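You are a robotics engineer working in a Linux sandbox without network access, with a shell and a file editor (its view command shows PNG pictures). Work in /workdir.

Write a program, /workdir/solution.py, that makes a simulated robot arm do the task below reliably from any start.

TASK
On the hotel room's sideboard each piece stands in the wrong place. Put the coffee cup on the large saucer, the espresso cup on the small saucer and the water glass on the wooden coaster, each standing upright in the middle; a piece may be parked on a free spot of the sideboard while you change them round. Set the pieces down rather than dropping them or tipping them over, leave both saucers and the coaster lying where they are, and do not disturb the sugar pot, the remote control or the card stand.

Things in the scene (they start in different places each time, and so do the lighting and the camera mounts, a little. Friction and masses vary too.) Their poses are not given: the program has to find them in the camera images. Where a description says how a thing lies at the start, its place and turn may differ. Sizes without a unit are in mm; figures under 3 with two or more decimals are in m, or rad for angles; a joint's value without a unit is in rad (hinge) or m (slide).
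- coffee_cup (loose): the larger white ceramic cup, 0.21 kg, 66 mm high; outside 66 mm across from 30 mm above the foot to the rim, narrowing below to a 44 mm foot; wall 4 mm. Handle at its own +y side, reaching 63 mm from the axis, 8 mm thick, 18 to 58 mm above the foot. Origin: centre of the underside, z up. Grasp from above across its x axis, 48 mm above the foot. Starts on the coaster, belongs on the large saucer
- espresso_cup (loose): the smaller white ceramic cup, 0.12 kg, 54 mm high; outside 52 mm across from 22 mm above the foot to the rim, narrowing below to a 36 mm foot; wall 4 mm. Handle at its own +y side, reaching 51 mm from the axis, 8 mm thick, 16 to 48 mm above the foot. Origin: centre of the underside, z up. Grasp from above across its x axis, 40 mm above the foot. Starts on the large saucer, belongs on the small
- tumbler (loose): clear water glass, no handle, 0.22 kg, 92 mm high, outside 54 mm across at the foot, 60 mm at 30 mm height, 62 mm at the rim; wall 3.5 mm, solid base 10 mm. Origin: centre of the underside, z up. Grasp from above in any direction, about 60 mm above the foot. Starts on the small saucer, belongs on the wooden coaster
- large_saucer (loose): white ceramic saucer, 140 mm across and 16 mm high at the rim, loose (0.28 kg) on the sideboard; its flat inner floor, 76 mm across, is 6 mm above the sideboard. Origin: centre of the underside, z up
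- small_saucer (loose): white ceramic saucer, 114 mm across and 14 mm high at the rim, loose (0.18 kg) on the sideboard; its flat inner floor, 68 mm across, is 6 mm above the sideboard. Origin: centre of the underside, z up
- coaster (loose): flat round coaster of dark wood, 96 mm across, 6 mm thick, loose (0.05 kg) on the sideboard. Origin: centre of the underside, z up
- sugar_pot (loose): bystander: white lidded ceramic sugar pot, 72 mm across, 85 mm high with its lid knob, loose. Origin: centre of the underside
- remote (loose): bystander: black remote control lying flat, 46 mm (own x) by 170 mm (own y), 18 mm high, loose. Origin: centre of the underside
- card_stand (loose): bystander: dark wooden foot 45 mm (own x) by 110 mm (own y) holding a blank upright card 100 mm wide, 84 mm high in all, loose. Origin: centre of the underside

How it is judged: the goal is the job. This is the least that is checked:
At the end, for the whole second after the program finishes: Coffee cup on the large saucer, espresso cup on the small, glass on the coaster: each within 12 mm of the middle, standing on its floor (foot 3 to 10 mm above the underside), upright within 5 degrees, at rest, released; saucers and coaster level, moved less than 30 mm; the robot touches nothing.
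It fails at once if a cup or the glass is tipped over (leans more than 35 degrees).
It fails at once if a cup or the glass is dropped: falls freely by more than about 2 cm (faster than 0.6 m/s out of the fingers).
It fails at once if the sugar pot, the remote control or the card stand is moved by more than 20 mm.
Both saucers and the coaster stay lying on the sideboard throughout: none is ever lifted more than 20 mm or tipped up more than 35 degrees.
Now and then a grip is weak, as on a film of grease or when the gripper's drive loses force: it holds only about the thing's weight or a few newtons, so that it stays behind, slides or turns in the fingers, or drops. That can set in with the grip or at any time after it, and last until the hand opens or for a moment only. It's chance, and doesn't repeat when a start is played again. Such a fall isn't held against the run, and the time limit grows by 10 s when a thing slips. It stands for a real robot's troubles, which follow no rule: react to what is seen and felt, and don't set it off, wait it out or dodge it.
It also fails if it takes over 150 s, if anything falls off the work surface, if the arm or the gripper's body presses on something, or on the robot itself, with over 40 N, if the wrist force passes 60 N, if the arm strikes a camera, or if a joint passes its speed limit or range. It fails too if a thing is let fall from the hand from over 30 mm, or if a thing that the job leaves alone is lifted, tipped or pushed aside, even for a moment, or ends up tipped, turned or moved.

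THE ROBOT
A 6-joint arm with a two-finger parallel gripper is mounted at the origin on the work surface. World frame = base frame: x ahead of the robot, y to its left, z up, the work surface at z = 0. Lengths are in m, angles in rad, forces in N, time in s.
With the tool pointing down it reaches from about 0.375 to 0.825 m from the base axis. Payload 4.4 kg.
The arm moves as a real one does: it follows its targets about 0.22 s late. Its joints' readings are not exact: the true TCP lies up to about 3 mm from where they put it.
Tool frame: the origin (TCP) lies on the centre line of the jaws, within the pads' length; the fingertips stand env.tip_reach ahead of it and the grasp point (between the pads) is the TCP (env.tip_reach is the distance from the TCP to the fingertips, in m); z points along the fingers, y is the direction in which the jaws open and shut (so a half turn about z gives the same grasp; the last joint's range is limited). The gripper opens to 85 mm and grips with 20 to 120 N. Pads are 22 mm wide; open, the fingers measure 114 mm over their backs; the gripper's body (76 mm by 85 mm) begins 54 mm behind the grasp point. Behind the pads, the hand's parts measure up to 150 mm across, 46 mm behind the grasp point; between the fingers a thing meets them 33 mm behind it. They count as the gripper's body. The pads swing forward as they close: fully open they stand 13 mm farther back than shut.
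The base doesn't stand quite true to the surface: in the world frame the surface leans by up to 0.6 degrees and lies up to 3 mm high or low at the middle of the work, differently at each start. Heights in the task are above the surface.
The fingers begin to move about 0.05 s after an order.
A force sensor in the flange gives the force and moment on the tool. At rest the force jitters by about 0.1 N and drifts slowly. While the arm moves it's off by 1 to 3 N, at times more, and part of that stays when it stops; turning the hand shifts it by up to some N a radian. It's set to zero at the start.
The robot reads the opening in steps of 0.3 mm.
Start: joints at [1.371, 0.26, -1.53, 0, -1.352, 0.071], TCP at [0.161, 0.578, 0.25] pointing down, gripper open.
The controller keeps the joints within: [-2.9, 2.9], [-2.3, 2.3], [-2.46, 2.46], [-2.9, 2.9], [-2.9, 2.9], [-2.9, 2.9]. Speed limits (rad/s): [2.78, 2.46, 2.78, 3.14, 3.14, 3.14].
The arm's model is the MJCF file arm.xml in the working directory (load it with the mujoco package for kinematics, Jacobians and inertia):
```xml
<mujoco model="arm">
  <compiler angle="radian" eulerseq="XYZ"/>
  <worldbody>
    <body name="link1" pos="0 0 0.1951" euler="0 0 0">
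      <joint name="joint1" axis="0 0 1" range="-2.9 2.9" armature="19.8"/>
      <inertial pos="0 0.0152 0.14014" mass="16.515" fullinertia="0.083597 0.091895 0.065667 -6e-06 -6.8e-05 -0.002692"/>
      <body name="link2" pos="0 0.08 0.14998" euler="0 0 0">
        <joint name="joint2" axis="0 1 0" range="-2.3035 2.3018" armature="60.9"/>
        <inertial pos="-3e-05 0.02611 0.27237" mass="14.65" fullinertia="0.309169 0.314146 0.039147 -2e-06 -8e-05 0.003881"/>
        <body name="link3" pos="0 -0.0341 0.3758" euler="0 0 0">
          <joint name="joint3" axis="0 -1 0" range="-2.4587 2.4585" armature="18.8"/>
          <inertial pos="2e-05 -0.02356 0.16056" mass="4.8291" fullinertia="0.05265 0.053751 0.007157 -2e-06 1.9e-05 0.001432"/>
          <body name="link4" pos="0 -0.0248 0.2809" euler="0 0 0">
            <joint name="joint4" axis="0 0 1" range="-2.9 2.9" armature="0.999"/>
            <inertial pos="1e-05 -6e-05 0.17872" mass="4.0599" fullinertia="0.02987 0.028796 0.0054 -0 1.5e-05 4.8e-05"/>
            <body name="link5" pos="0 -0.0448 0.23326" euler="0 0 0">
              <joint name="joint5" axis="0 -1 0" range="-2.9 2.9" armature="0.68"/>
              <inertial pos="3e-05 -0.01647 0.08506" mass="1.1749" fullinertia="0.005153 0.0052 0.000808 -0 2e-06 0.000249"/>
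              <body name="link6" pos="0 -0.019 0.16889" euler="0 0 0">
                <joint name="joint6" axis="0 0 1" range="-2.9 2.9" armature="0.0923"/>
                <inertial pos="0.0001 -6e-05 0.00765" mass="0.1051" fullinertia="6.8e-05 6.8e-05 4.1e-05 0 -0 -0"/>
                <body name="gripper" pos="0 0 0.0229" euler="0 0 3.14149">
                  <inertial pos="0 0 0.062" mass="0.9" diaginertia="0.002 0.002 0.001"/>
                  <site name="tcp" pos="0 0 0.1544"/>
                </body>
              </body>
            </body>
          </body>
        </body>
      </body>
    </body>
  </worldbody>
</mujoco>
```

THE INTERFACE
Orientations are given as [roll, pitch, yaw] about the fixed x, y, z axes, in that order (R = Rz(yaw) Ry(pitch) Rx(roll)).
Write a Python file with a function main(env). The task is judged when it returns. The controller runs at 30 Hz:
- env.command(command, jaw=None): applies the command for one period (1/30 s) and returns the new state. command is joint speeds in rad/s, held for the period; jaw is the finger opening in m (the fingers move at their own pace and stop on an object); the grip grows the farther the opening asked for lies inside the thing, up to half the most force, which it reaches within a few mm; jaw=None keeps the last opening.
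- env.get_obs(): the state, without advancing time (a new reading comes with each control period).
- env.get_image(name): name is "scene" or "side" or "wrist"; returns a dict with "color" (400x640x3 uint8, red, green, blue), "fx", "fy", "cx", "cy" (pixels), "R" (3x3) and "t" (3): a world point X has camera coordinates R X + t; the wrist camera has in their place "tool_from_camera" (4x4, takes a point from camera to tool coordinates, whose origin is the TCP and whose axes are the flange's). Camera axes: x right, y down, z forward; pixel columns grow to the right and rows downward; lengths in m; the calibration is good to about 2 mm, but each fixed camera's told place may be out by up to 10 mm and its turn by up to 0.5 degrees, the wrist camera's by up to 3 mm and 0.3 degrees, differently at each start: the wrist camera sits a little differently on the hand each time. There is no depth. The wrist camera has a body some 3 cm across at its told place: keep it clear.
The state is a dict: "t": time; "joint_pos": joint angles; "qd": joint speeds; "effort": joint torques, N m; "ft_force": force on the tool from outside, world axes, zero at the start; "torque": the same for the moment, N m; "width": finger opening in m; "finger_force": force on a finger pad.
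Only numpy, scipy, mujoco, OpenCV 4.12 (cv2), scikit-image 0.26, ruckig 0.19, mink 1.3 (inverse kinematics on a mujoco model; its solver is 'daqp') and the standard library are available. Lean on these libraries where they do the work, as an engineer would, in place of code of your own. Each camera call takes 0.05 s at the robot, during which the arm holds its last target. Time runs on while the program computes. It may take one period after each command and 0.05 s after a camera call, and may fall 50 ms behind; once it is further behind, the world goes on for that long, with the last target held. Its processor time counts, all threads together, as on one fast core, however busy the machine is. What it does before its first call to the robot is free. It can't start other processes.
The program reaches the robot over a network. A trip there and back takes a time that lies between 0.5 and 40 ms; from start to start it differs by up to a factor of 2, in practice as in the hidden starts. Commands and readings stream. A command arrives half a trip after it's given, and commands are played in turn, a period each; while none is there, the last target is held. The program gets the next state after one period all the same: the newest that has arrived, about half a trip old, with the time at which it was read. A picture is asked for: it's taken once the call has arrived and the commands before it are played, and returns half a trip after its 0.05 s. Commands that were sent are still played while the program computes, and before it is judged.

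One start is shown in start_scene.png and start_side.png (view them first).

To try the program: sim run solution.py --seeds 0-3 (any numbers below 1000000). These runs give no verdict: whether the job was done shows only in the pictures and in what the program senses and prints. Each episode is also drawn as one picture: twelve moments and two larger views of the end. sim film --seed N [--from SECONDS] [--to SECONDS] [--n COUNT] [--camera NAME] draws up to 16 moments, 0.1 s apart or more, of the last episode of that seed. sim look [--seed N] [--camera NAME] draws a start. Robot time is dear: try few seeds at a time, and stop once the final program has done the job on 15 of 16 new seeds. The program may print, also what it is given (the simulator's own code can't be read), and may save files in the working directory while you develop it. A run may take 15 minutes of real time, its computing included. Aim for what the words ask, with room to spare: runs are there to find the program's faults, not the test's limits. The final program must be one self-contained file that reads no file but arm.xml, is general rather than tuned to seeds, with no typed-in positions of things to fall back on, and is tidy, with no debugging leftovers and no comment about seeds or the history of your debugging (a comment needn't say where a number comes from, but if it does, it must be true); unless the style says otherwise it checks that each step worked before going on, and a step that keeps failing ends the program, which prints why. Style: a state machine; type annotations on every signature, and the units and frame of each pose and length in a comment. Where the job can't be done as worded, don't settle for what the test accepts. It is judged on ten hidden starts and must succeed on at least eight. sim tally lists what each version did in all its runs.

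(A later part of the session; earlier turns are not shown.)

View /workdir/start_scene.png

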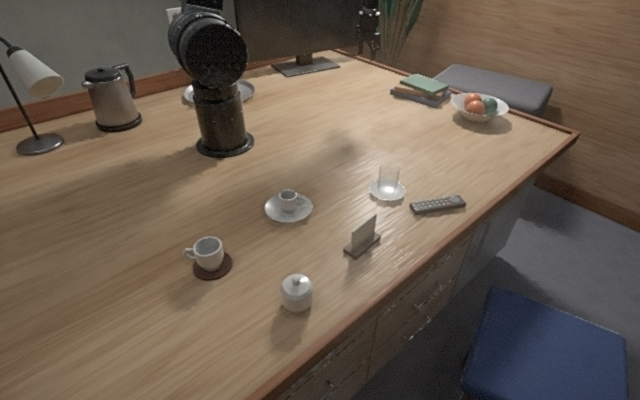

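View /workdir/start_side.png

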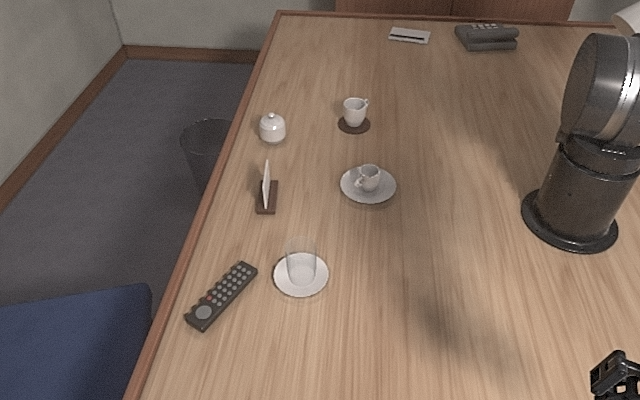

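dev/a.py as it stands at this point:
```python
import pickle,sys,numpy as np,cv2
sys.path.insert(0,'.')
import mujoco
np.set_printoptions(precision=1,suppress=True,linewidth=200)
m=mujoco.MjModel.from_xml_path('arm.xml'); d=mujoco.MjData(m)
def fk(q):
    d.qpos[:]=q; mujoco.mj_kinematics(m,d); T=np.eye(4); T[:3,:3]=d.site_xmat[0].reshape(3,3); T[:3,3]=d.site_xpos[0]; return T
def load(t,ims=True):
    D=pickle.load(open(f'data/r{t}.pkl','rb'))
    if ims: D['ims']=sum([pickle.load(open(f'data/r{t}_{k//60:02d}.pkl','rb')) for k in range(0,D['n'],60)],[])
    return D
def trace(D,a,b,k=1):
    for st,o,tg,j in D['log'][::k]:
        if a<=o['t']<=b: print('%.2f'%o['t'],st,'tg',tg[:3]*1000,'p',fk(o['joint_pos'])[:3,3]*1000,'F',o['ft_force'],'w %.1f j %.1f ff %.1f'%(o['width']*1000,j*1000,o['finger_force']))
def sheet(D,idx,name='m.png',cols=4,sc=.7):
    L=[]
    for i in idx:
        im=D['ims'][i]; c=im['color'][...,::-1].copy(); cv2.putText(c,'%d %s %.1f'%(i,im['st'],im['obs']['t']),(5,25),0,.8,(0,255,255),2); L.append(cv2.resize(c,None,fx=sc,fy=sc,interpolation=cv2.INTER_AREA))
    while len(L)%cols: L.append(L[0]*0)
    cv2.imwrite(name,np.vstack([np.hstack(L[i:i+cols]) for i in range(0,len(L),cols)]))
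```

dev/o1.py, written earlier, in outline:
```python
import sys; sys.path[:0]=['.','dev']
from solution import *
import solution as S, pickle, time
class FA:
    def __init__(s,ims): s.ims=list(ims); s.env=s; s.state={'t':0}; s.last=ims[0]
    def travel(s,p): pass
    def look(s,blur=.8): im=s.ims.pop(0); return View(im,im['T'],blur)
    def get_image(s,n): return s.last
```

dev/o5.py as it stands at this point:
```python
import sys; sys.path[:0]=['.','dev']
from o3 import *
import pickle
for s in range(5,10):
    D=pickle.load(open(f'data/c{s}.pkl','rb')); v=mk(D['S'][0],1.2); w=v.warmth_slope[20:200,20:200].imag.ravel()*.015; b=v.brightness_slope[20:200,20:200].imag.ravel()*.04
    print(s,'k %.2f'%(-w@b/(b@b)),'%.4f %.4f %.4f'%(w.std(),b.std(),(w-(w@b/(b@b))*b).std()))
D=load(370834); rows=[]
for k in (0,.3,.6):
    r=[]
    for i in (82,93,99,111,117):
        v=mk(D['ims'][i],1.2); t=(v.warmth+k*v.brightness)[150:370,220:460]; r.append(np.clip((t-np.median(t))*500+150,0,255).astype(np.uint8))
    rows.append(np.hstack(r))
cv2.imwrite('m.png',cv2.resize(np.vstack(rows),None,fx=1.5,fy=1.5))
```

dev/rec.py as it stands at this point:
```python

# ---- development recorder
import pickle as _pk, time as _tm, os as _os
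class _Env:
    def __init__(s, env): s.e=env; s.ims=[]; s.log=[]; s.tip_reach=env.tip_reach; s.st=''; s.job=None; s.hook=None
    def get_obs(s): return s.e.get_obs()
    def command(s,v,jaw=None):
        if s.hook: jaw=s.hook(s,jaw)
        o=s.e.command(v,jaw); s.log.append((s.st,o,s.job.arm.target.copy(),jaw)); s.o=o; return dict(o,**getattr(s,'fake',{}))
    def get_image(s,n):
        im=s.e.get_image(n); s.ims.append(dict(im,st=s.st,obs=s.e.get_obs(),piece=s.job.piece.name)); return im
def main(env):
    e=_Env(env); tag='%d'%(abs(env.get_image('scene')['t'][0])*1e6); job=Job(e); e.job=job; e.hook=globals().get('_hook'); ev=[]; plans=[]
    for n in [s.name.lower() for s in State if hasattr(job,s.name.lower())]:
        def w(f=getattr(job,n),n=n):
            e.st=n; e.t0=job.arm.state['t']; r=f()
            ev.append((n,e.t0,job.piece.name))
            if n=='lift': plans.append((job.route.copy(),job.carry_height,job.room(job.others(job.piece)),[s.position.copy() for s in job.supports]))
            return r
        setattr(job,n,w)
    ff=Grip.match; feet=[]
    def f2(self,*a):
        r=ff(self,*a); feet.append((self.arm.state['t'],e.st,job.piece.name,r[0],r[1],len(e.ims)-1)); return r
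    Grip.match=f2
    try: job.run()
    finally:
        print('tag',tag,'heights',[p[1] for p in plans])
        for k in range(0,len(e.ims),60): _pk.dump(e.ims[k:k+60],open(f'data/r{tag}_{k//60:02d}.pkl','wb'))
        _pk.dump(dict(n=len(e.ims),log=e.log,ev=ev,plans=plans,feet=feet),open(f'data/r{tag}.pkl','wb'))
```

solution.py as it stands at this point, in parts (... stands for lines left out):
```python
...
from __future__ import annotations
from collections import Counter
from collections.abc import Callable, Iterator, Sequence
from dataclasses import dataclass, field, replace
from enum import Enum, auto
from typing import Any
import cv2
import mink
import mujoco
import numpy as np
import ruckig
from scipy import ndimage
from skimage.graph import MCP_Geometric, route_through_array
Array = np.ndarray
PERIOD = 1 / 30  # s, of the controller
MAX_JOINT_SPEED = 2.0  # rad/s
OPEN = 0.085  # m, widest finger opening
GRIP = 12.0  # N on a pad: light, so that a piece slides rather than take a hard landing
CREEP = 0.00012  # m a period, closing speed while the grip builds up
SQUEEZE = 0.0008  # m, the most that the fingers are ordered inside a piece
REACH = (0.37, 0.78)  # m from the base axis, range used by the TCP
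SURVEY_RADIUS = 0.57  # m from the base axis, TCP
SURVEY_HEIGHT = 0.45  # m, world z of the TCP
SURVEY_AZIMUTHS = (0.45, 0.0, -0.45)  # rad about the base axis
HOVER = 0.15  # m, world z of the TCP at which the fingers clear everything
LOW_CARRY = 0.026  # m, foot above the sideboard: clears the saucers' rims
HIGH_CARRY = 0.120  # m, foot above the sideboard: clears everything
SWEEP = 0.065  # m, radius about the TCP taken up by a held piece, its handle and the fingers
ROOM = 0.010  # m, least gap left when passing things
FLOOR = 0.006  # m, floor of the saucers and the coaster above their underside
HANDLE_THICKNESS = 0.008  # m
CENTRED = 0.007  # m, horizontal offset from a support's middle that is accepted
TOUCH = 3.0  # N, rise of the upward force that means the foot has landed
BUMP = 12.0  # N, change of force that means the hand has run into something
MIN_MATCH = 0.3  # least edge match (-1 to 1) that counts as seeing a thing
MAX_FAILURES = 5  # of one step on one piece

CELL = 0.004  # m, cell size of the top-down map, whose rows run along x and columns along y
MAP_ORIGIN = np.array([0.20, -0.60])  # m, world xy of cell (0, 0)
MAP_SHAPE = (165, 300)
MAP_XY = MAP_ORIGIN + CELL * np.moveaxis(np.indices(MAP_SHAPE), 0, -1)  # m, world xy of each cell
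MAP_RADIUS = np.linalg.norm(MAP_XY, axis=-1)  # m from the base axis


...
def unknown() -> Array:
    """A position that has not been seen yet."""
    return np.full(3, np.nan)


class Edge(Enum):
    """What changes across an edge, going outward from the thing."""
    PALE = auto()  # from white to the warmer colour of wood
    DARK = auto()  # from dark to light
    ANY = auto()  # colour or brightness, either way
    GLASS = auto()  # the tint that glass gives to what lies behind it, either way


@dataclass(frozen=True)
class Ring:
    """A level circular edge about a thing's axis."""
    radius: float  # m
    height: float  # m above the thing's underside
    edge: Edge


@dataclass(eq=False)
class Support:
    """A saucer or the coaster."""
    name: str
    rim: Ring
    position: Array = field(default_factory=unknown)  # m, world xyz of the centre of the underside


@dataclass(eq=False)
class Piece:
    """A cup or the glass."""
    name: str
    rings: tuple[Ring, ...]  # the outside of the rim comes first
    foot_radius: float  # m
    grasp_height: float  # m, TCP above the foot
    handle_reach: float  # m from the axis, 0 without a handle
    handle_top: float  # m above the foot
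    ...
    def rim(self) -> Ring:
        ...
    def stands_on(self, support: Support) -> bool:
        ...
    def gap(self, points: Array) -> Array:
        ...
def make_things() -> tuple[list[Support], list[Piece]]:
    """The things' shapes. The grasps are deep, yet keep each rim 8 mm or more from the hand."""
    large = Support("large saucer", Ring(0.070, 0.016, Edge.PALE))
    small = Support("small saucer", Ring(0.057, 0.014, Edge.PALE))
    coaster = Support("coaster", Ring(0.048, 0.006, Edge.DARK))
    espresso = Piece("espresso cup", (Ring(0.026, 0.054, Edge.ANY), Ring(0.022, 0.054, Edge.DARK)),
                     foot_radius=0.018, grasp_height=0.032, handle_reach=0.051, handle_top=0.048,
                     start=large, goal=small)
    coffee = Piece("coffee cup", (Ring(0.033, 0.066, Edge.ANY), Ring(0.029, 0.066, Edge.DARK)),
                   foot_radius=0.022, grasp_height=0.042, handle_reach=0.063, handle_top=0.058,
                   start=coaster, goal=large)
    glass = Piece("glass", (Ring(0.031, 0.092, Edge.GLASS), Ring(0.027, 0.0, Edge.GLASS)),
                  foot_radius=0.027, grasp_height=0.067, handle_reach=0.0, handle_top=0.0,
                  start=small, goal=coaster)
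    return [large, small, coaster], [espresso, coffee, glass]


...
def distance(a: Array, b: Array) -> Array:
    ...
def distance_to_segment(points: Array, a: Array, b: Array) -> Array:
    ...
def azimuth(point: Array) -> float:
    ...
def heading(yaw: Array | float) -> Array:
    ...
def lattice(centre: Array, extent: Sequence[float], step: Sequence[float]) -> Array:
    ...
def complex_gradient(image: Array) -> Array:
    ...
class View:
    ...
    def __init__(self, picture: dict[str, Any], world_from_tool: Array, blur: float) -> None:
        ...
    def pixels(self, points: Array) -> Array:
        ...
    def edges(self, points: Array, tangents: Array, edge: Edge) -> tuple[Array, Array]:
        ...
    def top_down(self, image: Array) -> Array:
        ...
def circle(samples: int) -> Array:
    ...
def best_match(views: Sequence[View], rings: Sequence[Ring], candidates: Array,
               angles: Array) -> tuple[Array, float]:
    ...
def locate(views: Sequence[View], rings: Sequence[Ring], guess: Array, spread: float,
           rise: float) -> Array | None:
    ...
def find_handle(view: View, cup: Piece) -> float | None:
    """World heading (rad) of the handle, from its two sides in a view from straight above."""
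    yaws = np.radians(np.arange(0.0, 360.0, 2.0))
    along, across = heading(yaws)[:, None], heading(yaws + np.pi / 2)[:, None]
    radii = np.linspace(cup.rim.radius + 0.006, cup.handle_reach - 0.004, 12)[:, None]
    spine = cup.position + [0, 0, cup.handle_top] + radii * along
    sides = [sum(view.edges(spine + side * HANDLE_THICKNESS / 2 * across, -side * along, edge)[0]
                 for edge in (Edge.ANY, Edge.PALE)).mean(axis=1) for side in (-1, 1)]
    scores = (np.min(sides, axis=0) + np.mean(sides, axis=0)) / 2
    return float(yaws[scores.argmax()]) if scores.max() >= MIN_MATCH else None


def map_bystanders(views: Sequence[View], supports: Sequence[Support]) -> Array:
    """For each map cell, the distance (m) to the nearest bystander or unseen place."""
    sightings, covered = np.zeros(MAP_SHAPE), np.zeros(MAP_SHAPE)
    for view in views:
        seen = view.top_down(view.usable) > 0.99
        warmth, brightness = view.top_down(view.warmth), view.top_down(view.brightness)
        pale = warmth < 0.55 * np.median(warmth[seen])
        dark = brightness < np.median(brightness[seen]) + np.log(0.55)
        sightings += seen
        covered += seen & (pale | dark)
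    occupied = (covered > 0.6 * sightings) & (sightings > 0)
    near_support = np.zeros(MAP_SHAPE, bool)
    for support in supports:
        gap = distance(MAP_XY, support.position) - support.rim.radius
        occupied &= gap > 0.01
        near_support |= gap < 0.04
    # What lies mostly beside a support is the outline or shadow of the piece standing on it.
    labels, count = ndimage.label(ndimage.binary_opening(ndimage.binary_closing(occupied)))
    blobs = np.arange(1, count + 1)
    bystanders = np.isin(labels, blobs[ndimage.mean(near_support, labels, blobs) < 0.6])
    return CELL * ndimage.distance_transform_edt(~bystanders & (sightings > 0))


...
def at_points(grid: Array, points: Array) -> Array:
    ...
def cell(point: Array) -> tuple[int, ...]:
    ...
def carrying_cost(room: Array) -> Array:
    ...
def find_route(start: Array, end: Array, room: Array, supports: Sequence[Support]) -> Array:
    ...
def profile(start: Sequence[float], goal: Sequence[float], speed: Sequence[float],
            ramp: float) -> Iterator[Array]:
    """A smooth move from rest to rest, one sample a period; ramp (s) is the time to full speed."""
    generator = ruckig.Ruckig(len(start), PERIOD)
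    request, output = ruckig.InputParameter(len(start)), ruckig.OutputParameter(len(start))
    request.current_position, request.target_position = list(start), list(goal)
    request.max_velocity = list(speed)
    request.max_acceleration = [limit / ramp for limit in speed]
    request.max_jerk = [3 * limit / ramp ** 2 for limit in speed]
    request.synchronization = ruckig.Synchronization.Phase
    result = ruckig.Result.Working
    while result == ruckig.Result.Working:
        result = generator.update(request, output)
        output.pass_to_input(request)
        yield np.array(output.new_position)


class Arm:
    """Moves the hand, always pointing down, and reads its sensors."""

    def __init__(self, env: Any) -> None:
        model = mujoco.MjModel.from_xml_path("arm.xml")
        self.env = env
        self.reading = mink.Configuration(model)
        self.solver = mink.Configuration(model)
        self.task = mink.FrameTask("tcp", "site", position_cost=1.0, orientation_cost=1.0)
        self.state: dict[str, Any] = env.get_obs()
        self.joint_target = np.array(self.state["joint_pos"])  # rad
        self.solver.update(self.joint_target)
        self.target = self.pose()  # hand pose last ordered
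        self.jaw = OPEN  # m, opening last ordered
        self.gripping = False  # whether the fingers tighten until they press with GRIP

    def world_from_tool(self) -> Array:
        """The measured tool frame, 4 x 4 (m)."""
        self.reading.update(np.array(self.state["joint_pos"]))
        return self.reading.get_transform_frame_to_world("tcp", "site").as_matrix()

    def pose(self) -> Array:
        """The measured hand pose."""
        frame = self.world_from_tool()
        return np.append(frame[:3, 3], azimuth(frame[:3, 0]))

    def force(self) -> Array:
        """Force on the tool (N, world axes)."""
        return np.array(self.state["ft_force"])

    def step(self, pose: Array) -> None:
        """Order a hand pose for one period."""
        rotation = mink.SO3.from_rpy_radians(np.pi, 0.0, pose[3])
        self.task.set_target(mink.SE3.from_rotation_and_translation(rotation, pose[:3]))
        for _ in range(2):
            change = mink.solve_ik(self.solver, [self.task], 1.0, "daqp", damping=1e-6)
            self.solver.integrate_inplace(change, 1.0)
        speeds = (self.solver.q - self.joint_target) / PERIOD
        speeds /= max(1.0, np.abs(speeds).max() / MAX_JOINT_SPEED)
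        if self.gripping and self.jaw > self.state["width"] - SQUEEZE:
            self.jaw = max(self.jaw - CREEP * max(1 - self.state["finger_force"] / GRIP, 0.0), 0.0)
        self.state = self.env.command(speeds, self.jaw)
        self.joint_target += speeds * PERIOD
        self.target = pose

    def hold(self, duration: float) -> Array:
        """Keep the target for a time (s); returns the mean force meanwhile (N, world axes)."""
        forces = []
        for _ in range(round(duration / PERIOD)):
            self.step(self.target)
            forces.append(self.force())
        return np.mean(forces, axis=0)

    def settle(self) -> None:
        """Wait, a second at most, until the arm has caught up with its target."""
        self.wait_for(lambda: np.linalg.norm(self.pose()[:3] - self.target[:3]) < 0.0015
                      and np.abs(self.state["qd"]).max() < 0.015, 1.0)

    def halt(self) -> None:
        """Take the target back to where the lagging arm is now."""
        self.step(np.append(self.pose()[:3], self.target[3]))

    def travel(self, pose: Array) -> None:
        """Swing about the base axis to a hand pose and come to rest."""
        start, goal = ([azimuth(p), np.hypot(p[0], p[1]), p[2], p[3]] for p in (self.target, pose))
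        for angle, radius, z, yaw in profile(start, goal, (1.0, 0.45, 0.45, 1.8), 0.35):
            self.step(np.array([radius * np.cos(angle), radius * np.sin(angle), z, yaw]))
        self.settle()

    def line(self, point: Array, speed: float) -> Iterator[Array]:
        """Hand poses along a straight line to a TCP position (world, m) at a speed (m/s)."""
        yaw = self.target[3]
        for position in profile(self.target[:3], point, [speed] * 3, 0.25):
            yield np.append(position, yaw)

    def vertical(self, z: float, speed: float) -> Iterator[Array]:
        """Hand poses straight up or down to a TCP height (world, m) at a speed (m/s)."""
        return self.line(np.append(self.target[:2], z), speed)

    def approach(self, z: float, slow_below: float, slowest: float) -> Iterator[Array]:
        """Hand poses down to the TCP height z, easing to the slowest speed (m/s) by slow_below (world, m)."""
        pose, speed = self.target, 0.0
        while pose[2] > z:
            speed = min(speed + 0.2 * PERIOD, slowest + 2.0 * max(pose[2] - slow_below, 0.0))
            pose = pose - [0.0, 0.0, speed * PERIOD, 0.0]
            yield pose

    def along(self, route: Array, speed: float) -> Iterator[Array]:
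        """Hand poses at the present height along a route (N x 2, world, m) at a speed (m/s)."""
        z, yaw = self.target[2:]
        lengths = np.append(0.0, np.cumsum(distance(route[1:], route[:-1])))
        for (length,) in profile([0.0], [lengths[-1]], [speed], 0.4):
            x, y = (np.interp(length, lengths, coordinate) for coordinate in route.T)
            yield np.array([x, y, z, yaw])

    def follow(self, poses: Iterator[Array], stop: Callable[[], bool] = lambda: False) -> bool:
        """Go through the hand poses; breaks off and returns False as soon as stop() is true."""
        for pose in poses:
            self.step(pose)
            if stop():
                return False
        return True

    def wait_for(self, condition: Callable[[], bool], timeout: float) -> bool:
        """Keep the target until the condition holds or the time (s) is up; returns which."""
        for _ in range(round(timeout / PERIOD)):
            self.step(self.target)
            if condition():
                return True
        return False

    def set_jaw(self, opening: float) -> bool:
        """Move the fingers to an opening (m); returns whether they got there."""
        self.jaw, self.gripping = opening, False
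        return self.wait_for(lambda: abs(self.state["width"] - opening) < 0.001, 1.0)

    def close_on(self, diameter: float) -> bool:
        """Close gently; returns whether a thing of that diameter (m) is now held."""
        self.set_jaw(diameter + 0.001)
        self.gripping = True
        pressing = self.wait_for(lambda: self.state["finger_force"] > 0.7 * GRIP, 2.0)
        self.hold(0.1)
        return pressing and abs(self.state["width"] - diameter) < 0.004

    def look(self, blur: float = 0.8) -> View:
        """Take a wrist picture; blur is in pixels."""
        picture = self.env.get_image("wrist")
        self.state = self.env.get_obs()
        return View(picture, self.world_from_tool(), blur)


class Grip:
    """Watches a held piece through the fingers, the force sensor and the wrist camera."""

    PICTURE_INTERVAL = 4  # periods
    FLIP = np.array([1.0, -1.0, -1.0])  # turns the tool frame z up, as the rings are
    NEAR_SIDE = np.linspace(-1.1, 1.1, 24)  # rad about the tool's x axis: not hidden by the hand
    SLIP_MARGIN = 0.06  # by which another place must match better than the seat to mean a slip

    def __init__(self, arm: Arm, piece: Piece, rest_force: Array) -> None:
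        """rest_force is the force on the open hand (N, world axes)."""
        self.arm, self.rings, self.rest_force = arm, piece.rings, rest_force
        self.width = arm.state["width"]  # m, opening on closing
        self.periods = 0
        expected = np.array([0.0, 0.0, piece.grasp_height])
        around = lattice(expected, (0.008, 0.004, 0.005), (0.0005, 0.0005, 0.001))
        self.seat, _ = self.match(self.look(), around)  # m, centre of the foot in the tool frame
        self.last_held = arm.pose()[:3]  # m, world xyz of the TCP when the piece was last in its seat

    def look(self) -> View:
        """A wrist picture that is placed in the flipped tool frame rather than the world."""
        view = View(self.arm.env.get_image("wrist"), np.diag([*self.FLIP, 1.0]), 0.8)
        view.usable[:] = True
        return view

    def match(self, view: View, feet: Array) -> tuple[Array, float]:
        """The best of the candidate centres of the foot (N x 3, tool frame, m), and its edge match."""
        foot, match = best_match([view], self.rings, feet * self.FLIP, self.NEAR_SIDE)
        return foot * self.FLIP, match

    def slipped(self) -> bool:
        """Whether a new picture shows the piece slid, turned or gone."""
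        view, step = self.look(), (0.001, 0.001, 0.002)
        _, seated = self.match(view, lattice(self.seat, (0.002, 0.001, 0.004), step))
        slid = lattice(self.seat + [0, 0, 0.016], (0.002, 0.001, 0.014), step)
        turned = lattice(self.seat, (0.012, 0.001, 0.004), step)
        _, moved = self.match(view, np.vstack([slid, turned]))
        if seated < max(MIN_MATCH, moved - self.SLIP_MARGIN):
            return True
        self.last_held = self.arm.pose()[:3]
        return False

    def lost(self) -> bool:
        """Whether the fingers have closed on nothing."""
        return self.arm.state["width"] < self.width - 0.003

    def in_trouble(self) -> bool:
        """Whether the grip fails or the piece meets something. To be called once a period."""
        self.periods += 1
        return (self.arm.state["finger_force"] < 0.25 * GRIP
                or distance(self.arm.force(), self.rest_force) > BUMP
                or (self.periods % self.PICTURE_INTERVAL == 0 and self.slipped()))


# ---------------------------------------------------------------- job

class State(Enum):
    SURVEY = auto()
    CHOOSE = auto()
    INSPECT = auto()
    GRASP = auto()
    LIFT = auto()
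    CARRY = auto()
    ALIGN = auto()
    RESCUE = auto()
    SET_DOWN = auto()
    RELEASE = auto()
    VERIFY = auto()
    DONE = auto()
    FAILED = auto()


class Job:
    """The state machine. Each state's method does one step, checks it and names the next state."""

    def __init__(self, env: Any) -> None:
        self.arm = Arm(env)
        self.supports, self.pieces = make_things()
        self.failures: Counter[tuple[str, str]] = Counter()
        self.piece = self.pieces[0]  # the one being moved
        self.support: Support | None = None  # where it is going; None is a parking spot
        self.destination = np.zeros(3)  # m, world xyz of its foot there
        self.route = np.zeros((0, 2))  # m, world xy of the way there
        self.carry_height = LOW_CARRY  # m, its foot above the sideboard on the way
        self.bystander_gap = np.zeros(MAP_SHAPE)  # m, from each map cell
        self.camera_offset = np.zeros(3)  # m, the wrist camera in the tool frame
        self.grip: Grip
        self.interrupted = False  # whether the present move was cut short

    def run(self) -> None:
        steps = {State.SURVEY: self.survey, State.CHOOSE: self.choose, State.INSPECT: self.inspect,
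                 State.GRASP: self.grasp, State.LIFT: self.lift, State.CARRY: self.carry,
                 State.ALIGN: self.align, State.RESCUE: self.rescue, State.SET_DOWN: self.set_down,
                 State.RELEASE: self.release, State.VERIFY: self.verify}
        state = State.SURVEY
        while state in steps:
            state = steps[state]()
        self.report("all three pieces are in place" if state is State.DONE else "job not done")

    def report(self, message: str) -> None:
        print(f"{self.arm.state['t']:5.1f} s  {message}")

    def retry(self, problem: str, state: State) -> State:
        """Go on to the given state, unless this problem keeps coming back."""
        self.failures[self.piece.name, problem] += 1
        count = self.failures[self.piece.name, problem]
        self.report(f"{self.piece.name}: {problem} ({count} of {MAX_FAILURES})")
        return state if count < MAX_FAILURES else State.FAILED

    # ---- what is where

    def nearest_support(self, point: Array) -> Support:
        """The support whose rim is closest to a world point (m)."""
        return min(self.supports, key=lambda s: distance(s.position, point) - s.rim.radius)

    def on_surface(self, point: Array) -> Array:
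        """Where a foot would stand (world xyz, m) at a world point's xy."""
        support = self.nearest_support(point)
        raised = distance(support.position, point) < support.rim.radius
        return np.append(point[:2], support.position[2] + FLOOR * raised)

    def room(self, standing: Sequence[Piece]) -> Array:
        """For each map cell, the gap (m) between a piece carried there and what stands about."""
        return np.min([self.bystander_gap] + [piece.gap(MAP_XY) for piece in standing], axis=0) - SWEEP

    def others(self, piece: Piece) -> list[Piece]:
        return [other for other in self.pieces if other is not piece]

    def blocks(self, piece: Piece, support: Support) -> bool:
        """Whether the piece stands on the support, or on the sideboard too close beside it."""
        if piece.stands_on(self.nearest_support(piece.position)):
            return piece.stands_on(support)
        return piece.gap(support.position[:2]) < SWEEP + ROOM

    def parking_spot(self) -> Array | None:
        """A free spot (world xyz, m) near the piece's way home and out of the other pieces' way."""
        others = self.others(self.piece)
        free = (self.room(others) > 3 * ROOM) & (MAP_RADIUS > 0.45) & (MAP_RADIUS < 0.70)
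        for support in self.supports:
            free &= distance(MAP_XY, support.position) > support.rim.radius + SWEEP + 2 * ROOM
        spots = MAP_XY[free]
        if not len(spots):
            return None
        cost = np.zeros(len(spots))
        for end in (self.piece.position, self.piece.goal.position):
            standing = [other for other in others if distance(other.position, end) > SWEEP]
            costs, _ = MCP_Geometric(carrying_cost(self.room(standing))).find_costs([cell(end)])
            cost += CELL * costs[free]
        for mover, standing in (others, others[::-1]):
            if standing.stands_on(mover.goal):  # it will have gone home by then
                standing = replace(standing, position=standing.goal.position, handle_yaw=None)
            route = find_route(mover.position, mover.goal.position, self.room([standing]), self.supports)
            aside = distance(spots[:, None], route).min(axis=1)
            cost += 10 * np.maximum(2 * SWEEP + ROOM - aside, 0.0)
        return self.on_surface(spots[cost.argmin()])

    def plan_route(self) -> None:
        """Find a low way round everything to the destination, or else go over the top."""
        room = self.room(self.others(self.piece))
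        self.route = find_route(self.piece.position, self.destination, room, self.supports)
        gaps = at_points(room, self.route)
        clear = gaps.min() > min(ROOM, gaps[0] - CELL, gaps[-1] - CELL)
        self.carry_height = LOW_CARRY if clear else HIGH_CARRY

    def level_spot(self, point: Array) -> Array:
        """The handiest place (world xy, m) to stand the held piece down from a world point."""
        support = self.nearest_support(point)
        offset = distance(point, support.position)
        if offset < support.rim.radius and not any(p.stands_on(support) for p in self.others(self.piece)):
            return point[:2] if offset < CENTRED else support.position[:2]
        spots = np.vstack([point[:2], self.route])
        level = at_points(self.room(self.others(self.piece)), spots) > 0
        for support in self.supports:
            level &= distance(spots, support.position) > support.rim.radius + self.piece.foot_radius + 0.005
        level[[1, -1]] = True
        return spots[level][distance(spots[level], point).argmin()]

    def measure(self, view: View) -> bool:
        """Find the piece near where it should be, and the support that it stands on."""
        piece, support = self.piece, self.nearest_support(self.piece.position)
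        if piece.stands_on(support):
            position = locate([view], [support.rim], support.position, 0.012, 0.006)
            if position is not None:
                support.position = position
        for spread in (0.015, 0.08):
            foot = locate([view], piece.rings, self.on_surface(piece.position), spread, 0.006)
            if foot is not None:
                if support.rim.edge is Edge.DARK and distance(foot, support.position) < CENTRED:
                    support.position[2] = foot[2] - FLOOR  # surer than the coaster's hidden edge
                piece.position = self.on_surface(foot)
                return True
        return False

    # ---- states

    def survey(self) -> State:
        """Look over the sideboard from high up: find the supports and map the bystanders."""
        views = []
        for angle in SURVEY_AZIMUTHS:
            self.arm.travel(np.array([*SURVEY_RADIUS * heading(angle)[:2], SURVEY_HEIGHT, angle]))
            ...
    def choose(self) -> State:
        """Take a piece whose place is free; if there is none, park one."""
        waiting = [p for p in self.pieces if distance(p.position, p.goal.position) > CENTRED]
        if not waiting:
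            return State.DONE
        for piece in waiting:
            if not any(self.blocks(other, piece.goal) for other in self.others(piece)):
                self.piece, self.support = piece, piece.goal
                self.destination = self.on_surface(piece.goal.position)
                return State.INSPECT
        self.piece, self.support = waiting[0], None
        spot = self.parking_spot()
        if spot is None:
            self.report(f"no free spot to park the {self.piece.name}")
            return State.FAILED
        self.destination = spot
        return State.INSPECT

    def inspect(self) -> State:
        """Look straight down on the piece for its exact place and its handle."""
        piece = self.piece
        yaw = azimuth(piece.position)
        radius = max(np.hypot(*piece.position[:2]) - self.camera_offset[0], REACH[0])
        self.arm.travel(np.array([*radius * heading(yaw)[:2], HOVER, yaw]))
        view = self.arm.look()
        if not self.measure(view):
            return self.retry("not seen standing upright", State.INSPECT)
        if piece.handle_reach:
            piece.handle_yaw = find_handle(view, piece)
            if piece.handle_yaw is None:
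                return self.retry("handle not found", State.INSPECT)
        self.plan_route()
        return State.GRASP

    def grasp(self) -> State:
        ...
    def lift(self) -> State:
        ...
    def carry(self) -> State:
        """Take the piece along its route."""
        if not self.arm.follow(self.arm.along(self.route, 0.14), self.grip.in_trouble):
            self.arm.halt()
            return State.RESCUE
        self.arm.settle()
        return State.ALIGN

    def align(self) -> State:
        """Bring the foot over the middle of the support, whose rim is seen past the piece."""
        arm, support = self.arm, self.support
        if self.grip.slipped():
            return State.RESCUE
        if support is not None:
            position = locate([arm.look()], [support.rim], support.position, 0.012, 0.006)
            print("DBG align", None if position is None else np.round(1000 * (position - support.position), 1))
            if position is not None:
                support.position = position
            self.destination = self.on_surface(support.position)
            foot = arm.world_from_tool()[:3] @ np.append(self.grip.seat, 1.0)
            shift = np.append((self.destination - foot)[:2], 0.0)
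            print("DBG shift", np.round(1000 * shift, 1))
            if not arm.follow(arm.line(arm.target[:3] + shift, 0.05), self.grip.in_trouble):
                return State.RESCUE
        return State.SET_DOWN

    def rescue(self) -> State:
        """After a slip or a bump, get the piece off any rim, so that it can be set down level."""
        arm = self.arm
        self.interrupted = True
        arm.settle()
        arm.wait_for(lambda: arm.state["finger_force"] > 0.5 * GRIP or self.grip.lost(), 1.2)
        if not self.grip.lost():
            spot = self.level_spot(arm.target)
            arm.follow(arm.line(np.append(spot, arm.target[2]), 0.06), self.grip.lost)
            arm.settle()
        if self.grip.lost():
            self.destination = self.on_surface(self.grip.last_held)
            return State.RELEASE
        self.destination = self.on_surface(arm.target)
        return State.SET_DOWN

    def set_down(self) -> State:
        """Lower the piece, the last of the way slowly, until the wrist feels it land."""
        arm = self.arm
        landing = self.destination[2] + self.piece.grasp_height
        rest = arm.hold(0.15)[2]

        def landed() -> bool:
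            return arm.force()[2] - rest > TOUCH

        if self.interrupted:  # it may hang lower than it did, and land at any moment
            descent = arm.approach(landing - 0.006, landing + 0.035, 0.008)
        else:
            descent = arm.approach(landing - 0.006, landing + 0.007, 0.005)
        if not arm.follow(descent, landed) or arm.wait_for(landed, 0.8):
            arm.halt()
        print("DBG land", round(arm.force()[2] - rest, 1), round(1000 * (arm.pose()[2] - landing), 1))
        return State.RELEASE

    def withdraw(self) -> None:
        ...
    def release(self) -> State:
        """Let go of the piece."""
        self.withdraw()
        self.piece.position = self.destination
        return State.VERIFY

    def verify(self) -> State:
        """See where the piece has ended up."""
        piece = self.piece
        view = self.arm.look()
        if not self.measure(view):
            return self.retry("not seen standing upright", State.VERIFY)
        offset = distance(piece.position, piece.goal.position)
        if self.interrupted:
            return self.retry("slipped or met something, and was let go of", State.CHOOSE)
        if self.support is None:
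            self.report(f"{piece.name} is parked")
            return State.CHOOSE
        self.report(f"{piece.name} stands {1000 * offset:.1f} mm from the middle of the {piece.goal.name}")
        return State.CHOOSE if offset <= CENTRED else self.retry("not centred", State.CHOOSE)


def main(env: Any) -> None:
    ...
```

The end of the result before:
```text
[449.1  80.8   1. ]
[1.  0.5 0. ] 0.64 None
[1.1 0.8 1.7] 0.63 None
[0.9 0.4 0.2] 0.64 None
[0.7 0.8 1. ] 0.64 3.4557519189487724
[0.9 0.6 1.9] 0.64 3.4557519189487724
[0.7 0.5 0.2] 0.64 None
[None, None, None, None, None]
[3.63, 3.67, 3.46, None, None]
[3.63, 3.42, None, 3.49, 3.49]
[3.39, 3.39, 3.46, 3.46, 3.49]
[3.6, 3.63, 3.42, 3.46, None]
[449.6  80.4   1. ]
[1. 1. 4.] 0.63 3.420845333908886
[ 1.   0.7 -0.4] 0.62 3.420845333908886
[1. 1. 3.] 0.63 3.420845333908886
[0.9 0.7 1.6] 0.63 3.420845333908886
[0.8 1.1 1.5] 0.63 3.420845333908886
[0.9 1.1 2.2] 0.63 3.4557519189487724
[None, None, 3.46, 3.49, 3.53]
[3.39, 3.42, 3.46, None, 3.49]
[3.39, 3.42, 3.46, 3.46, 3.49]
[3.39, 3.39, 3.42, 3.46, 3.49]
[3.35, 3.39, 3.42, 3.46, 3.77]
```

```bash
cd /workdir; python - <<'E'
s=open('solution.py').read()
def between(a,b,new):
    global s
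    i=s.index(a); j=s.index(b,i); s=s[:i]+new+s[j:]
between("    spine = cup.position + [0, 0","def map_bystanders",'''    shifts = np.array([-0.001, 0.0, 0.001])[:, None, None, None]  # m sideways, for the axis' error
    spine = cup.position + [0, 0, cup.handle_top] + radii * along + shifts * across
    sides = []
    for side in (-1, 1):
        points = spine + side * HANDLE_THICKNESS / 2 * across
        outline, against_wood = (view.edges(points, -side * along, edge)[0].mean(axis=-1)
                                 for edge in (Edge.ANY, Edge.PALE))
        sides.append(outline + np.maximum(against_wood, 0.0))
    scores = ((np.min(sides, axis=0) + np.mean(sides, axis=0)) / 2).max(axis=0)
    return float(yaws[scores.argmax()]) if scores.max() >= MIN_MATCH else None


''')
open('solution.py','w').write(s)
E
cat > dev/o8.py <<'E'
import sys; sys.path[:0]=['.','dev']
from a import *
import glob,re
src=open('solution.py').read().replace("return float(yaws[scores.argmax()]) if scores.max() >= MIN_MATCH else None","return yaws[scores.argmax()],scores.max(),scores[abs((yaws-yaws[scores.argmax()]+np.pi)%(2*np.pi)-np.pi)>.45].max()")
exec(src)
sup,pcs=make_things(); PC={p.name:p for p in pcs}; T=[]
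if len(sys.argv)<2:
  for s in range(5,10):
    D=pickle.load(open(f'data/c{s}.pkl','rb')); T+=[(s,'espresso cup',D['L'][0],D['L'][0]['T']),(s,'coffee cup',D['C'][0],D['C'][0]['T'])]
for tag in sys.argv[1:] or [370834,375096,376380,339587]:
    T+=[(tag,im['piece'],im,fk(im['obs']['joint_pos'])) for im in load(tag)['ims'] if im['st']=='inspect' and im['piece']!='glass']
for tag,n,im,W in T:
    p=PC[n]; v=View(im,W,.8); g=(W@im['tool_from_camera'])[:3,3]*[1,1,0]+[0,0,.004]
    f=locate([v],p.rings,g,.04,.009); R=[]
    for d in ([0,0,0],[1,0,2],[-1,0,-2],[0,1,2],[0,-1,-2]):
        p.position=f+np.array(d)*1e-3; R.append(find_handle(v,p))
    R=np.array(R); print(tag,n[:3],'fit %.2f'%best_match([v],p.rings,f[None],circle(96))[1],np.degrees(R[:,0]).round(),'min %.2f second %.2f'%(R[:,1].min(),R[:,2].max()))
E
python dev/o8.py
```

```text
5 esp fit 0.66 [186. 186. 190. 188. 188.] min 0.62 second 0.11
5 cof fit 0.79 [222. 220. 220. 222. 220.] min 1.48 second 0.61
6 esp fit 0.66 [28. 32. 30. 30. 32.] min 0.68 second 0.18
6 cof fit 0.77 [288. 288. 290. 290. 288.] min 1.34 second 0.79
7 esp fit 0.64 [278. 278. 278. 278. 278.] min 0.79 second 0.12
7 cof fit 0.79 [124. 126. 126. 126. 126.] min 1.45 second 0.66
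8 esp fit 0.63 [198. 200. 198. 200. 198.] min 0.75 second 0.25
8 cof fit 0.78 [252. 250. 252. 252. 252.] min 1.29 second 0.46
9 esp fit 0.62 [40. 42. 40. 40. 42.] min 0.46 second 0.16
9 cof fit 0.77 [36. 34. 34. 34. 36.] min 1.28 second 0.33
370834 esp fit 0.67 [190. 188. 190. 190. 188.] min 0.64 second 0.14
370834 cof fit 0.79 [220. 220. 222. 222. 220.] min 1.47 second 0.62
370834 esp fit 0.81 [186. 186. 188. 190. 186.] min 1.61 second 0.92
370834 esp fit 0.79 [186. 186. 188. 190. 186.] min 1.61 second 0.94
370834 esp fit 0.80 [186. 188. 186. 188. 186.] min 1.60 second 0.93
375096 esp fit 0.66 [30. 32. 30. 30. 32.] min 0.66 second 0.30
375096 cof fit 0.77 [290. 288. 290. 290. 288.] min 1.34 second 0.81
375096 esp fit 0.77 [30. 32. 30. 28. 32.] min 1.39 second 0.67
375096 esp fit 0.77 [30. 32. 30. 30. 32.] min 1.41 second 0.79
376380 esp fit 0.64 [278. 276. 278. 276. 278.] min 0.88 second 0.15
376380 cof fit 0.79 [124. 126. 124. 126. 126.] min 1.39 second 0.61
376380 esp fit 0.79 [280. 278. 278. 278. 280.] min 1.60 second 0.46
339587 esp fit 0.64 [198. 200. 198. 202. 198.] min 0.74 second 0.27
339587 esp fit 0.63 [200. 198. 198. 200. 196.] min 0.70 second 0.17
339587 cof fit 0.79 [252. 250. 252. 252. 250.] min 1.32 second 0.59
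339587 cof fit 0.76 [252. 252. 252. 252. 250.] min 1.45 second 0.82
```

```bash
cd /workdir; python - <<'E'
s=open('solution.py').read()
def rep(a,b,n=1):
    global s
    assert s.count(a)==n,(a,s.count(a)); s=s.replace(a,b)
def between(a,b,new):
    global s
    i=s.index(a); j=s.index(b,i); s=s[:i]+new+s[j:]
rep("SWEEP = 0.065  # m, radius about the TCP taken up by a held piece, its handle and the fingers\n","HAND_RADIUS = 0.075  # m about the TCP, taken up by the open hand\n")
rep("    handle_reach: float  # m from the axis, 0 without a handle\n","    sweep: float  # m, radius that it and the fingers take up at the height of the other things\n    handle_reach: float  # m from the axis, 0 without a handle\n")
rep("grasp_height=0.032, handle_reach=0.051, handle_top=0.048,\n                     start","grasp_height=0.032, sweep=0.065, handle_reach=0.051,\n                     handle_top=0.048, start")
rep("grasp_height=0.042, handle_reach=0.063, handle_top=0.058,\n                   start","grasp_height=0.042, sweep=0.065, handle_reach=0.063,\n                   handle_top=0.058, start")
rep("grasp_height=0.067, handle_reach=0.0, handle_top=0.0,\n                  start","grasp_height=0.067, sweep=0.050, handle_reach=0.0,\n                  handle_top=0.0, start")
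rep("PICTURE_INTERVAL = 4","PICTURE_INTERVAL = 3")
rep("self.route, 0.14)","self.route, 0.10)")
between("    def room(self","    def level_spot",'''    def gaps(self, standing: Sequence[Piece]) -> Array:
        """For each map cell, the distance (m) to the bystanders and the given pieces."""
        return np.min([self.bystander_gap] + [piece.gap(MAP_XY) for piece in standing], axis=0)

    def others(self, piece: Piece) -> list[Piece]:
        return [other for other in self.pieces if other is not piece]

    def parking_spot(self) -> Array | None:
        """A free spot (world xyz, m) near the piece's way home and out of the other pieces' way."""
        piece, others = self.piece, self.others(self.piece)
        free = (self.gaps(others) > HAND_RADIUS + 2 * ROOM) & (MAP_RADIUS > 0.45) & (MAP_RADIUS < 0.70)
        for support in self.supports:
            free &= distance(MAP_XY, support.position) > support.rim.radius + HAND_RADIUS + ROOM
        spots = MAP_XY[free]
        if not len(spots):
            return None
        at_home = {other: replace(other, position=other.goal.position, handle_yaw=None) for other in others}
        cost = np.zeros(len(spots))
        for end, standing in ((piece.position, others), (piece.goal.position, list(at_home.values()))):
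            costs, _ = MCP_Geometric(carrying_cost(self.gaps(standing) - piece.sweep)).find_costs([cell(end)])
            cost += CELL * costs[free]
        for mover, third in (others, others[::-1]):
            room = self.gaps([at_home[third] if third.stands_on(mover.goal) else third]) - mover.sweep
            route = find_route(mover.position, mover.goal.position, room, self.supports)
            aside = distance(spots[:, None], route).min(axis=1) - piece.handle_reach - mover.sweep
            cost += 30 * np.maximum(2 * ROOM - aside, 0.0)
        return self.on_surface(spots[cost.argmin()])

    def plan_route(self) -> None:
        """Find a low way round everything to the destination, or else go over the top."""
        room = self.gaps(self.others(self.piece)) - self.piece.sweep
        self.route = find_route(self.piece.position, self.destination, room, self.supports)
        passing = at_points(room, self.route)
        clear = passing.min() > min(ROOM, passing[0] - CELL, passing[-1] - CELL)
        self.carry_height = LOW_CARRY if clear else HIGH_CARRY

''')
rep("at_points(self.room(self.others(self.piece)), spots) > 0","at_points(self.gaps(self.others(self.piece)), spots) > HAND_RADIUS")
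rep("self.blocks(other, piece.goal)","other.stands_on(piece.goal)")
rep('''    # ---- states
''','''    def arrived(self) -> bool:
        """Whether the piece stands in the middle of its support, or on its parking spot."""
        if self.support is None:
            return distance(self.piece.position, self.destination) < ROOM
        return distance(self.piece.position, self.support.position) <= CENTRED

    # ---- states
''')
rep('''        self.route = np.zeros((0, 2))''','''        self.drop_off = np.zeros(3)  # m, world xyz where the foot is in fact let go of
        self.route = np.zeros((0, 2))''')
rep('''        self.arm.travel(np.array([*radius * heading(yaw)[:2], HOVER, yaw]))
        view = self.arm.look()
        if not self.measure(view):
            return self.retry("not seen standing upright", State.INSPECT)
        if piece.handle_reach:
            piece.handle_yaw = find_handle(view, piece)
            if piece.handle_yaw is None:
                return self.retry("handle not found", State.INSPECT)
''','''        height = HOVER + 0.025 * self.failures[piece.name, UNSEEN]  # a new view after each miss
        self.arm.travel(np.array([*radius * heading(yaw)[:2], height, yaw]))
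        view = self.arm.look()
        if not self.measure(view):
            return self.retry(UNSEEN, State.INSPECT)
        if self.arrived():
            return State.CHOOSE
        if piece.handle_reach:
            piece.handle_yaw = find_handle(view, piece)
            if piece.handle_yaw is None:
                return self.retry(UNSEEN, State.INSPECT)
''')
rep('''MAX_FAILURES = 5  # of one step on one piece
''','''MAX_FAILURES = 5  # of one step on one piece
UNSEEN = "not clearly seen standing upright"
''')
rep('''            print("DBG shift", np.round(1000 * shift, 1))
            if not arm.follow(arm.line(arm.target[:3] + shift, 0.05), self.grip.in_trouble):
                return State.RESCUE
''','''            if not arm.follow(arm.line(arm.target[:3] + shift, 0.05), self.grip.in_trouble):
                return State.RESCUE
        self.drop_off = self.destination
''')
rep("self.destination = self.on_surface(self.grip.last_held)","self.drop_off = self.on_surface(self.grip.last_held)")
rep("self.destination = self.on_surface(arm.target)","self.drop_off = self.on_surface(arm.target)")
rep("landing = self.destination[2]","landing = self.drop_off[2]")
rep("self.piece.position = self.destination","self.piece.position = self.drop_off")
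between("        view = self.arm.look()\n        if not self.measure(view):\n            return self.retry(\"not seen","def main",'''        if not self.measure(self.arm.look()):
            return self.retry(UNSEEN, State.INSPECT)
        if not self.arrived():
            problem = "slipped or met something on the way" if self.interrupted else "set down off the mark"
            return self.retry(problem, State.INSPECT)
        if self.support is None:
            self.report(f"{piece.name} is parked")
        else:
            offset = 1000 * distance(piece.position, self.support.position)
            self.report(f"{piece.name} stands on the {self.support.name}, {offset:.1f} mm from its middle")
        return State.CHOOSE


''')
open('solution.py','w').write(s)
r=open('dev/rec.py').read().replace("job.room(job.others(job.piece))","job.gaps(job.others(job.piece))"); open('dev/rec.py','w').write(r)
E
cat > dev/mc.py <<'E'
import sys; sys.path[:0]=['.','dev']
from o1 import *
rng=np.random.default_rng(int(sys.argv[1])); D=pickle.load(open('data/c5.pkl','rb'))
hi=0;L=[];N=60;out=[];nop=0
for n in range(N):
    j=job(D['w'])
    while True:
        r=rng.uniform(.46,.71,3); a=rng.uniform(-.68,.68,3); P=r[:,None]*heading(a)
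        if min(distance(P[i],P[i-1]) for i in range(3))<.17 or P[:,0].max()>.66: continue
        B=np.c_[rng.uniform(.70,.80,3),rng.uniform(-.4,.4,3)]; half=[0,.065,.035]; rad=[.045,.027,.027]
        seg=[(b-h*heading(t)[:2],b+h*heading(t)[:2]) for b,h,t in zip(B,half,np.pi/2+rng.uniform(-.6,.6,3))]
        if min(distance(B[i],B[i-1]) for i in range(3))<.18: continue
        if min(distance_to_segment(P[:,:2],*s).min()-q for s,q in zip(seg,rad))>.085: break
    j.bystander_gap=np.maximum(np.min([distance_to_segment(MAP_XY,*s)-q for s,q in zip(seg,rad)]+[.82-MAP_XY[...,0],MAP_RADIUS-.25],0),0)
    for p,q in zip(j.pieces,P): p.start.position=q; p.position=q+[0,0,FLOOR]
    im=cv2.cvtColor(np.clip(j.bystander_gap*2000,0,255).astype(np.uint8),cv2.COLOR_GRAY2BGR); px=lambda p:tuple(int(c) for c in cell(p)[::-1])
    for q in j.supports: cv2.circle(im,px(q.position),int(q.rim.radius/CELL),(255,0,0),1)
    h=0;l=0
    for k in range(4):
        if j.choose()!=State.INSPECT: nop+=1; break
        if j.piece.handle_reach and j.piece.handle_yaw is None: j.piece.handle_yaw=rng.uniform(0,6.28)
        j.plan_route(); j.piece.position=j.destination; h+=j.carry_height>.1; l+=distance(j.route[1:],j.route[:-1]).sum()
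        cv2.polylines(im,[np.array([px(p) for p in j.route])],False,[(0,160,0),(0,120,255),(255,0,255),(200,200,0)][k],1+int(j.carry_height>.1))
    hi+=h>0; L.append(l)
    if h: out.append(im)
print('high in',hi,'of',N,'no park',nop,'len',np.percentile(L,[10,50,90,100])*100)
if out: out=(out+[im*0]*9)[:9]; cv2.imwrite('m.png',cv2.resize(np.vstack([np.hstack(out[i:i+3]) for i in (0,3,6)]),None,fx=2,fy=2))
E
time python dev/mc.py 0
```

View /workdir/m.png

```text
high in 1 of 60 no park 0 len [102.6 132.6 151.8 176. ]

real	0m9.922s
user	0m9.747s
sys	0m0.635s
```

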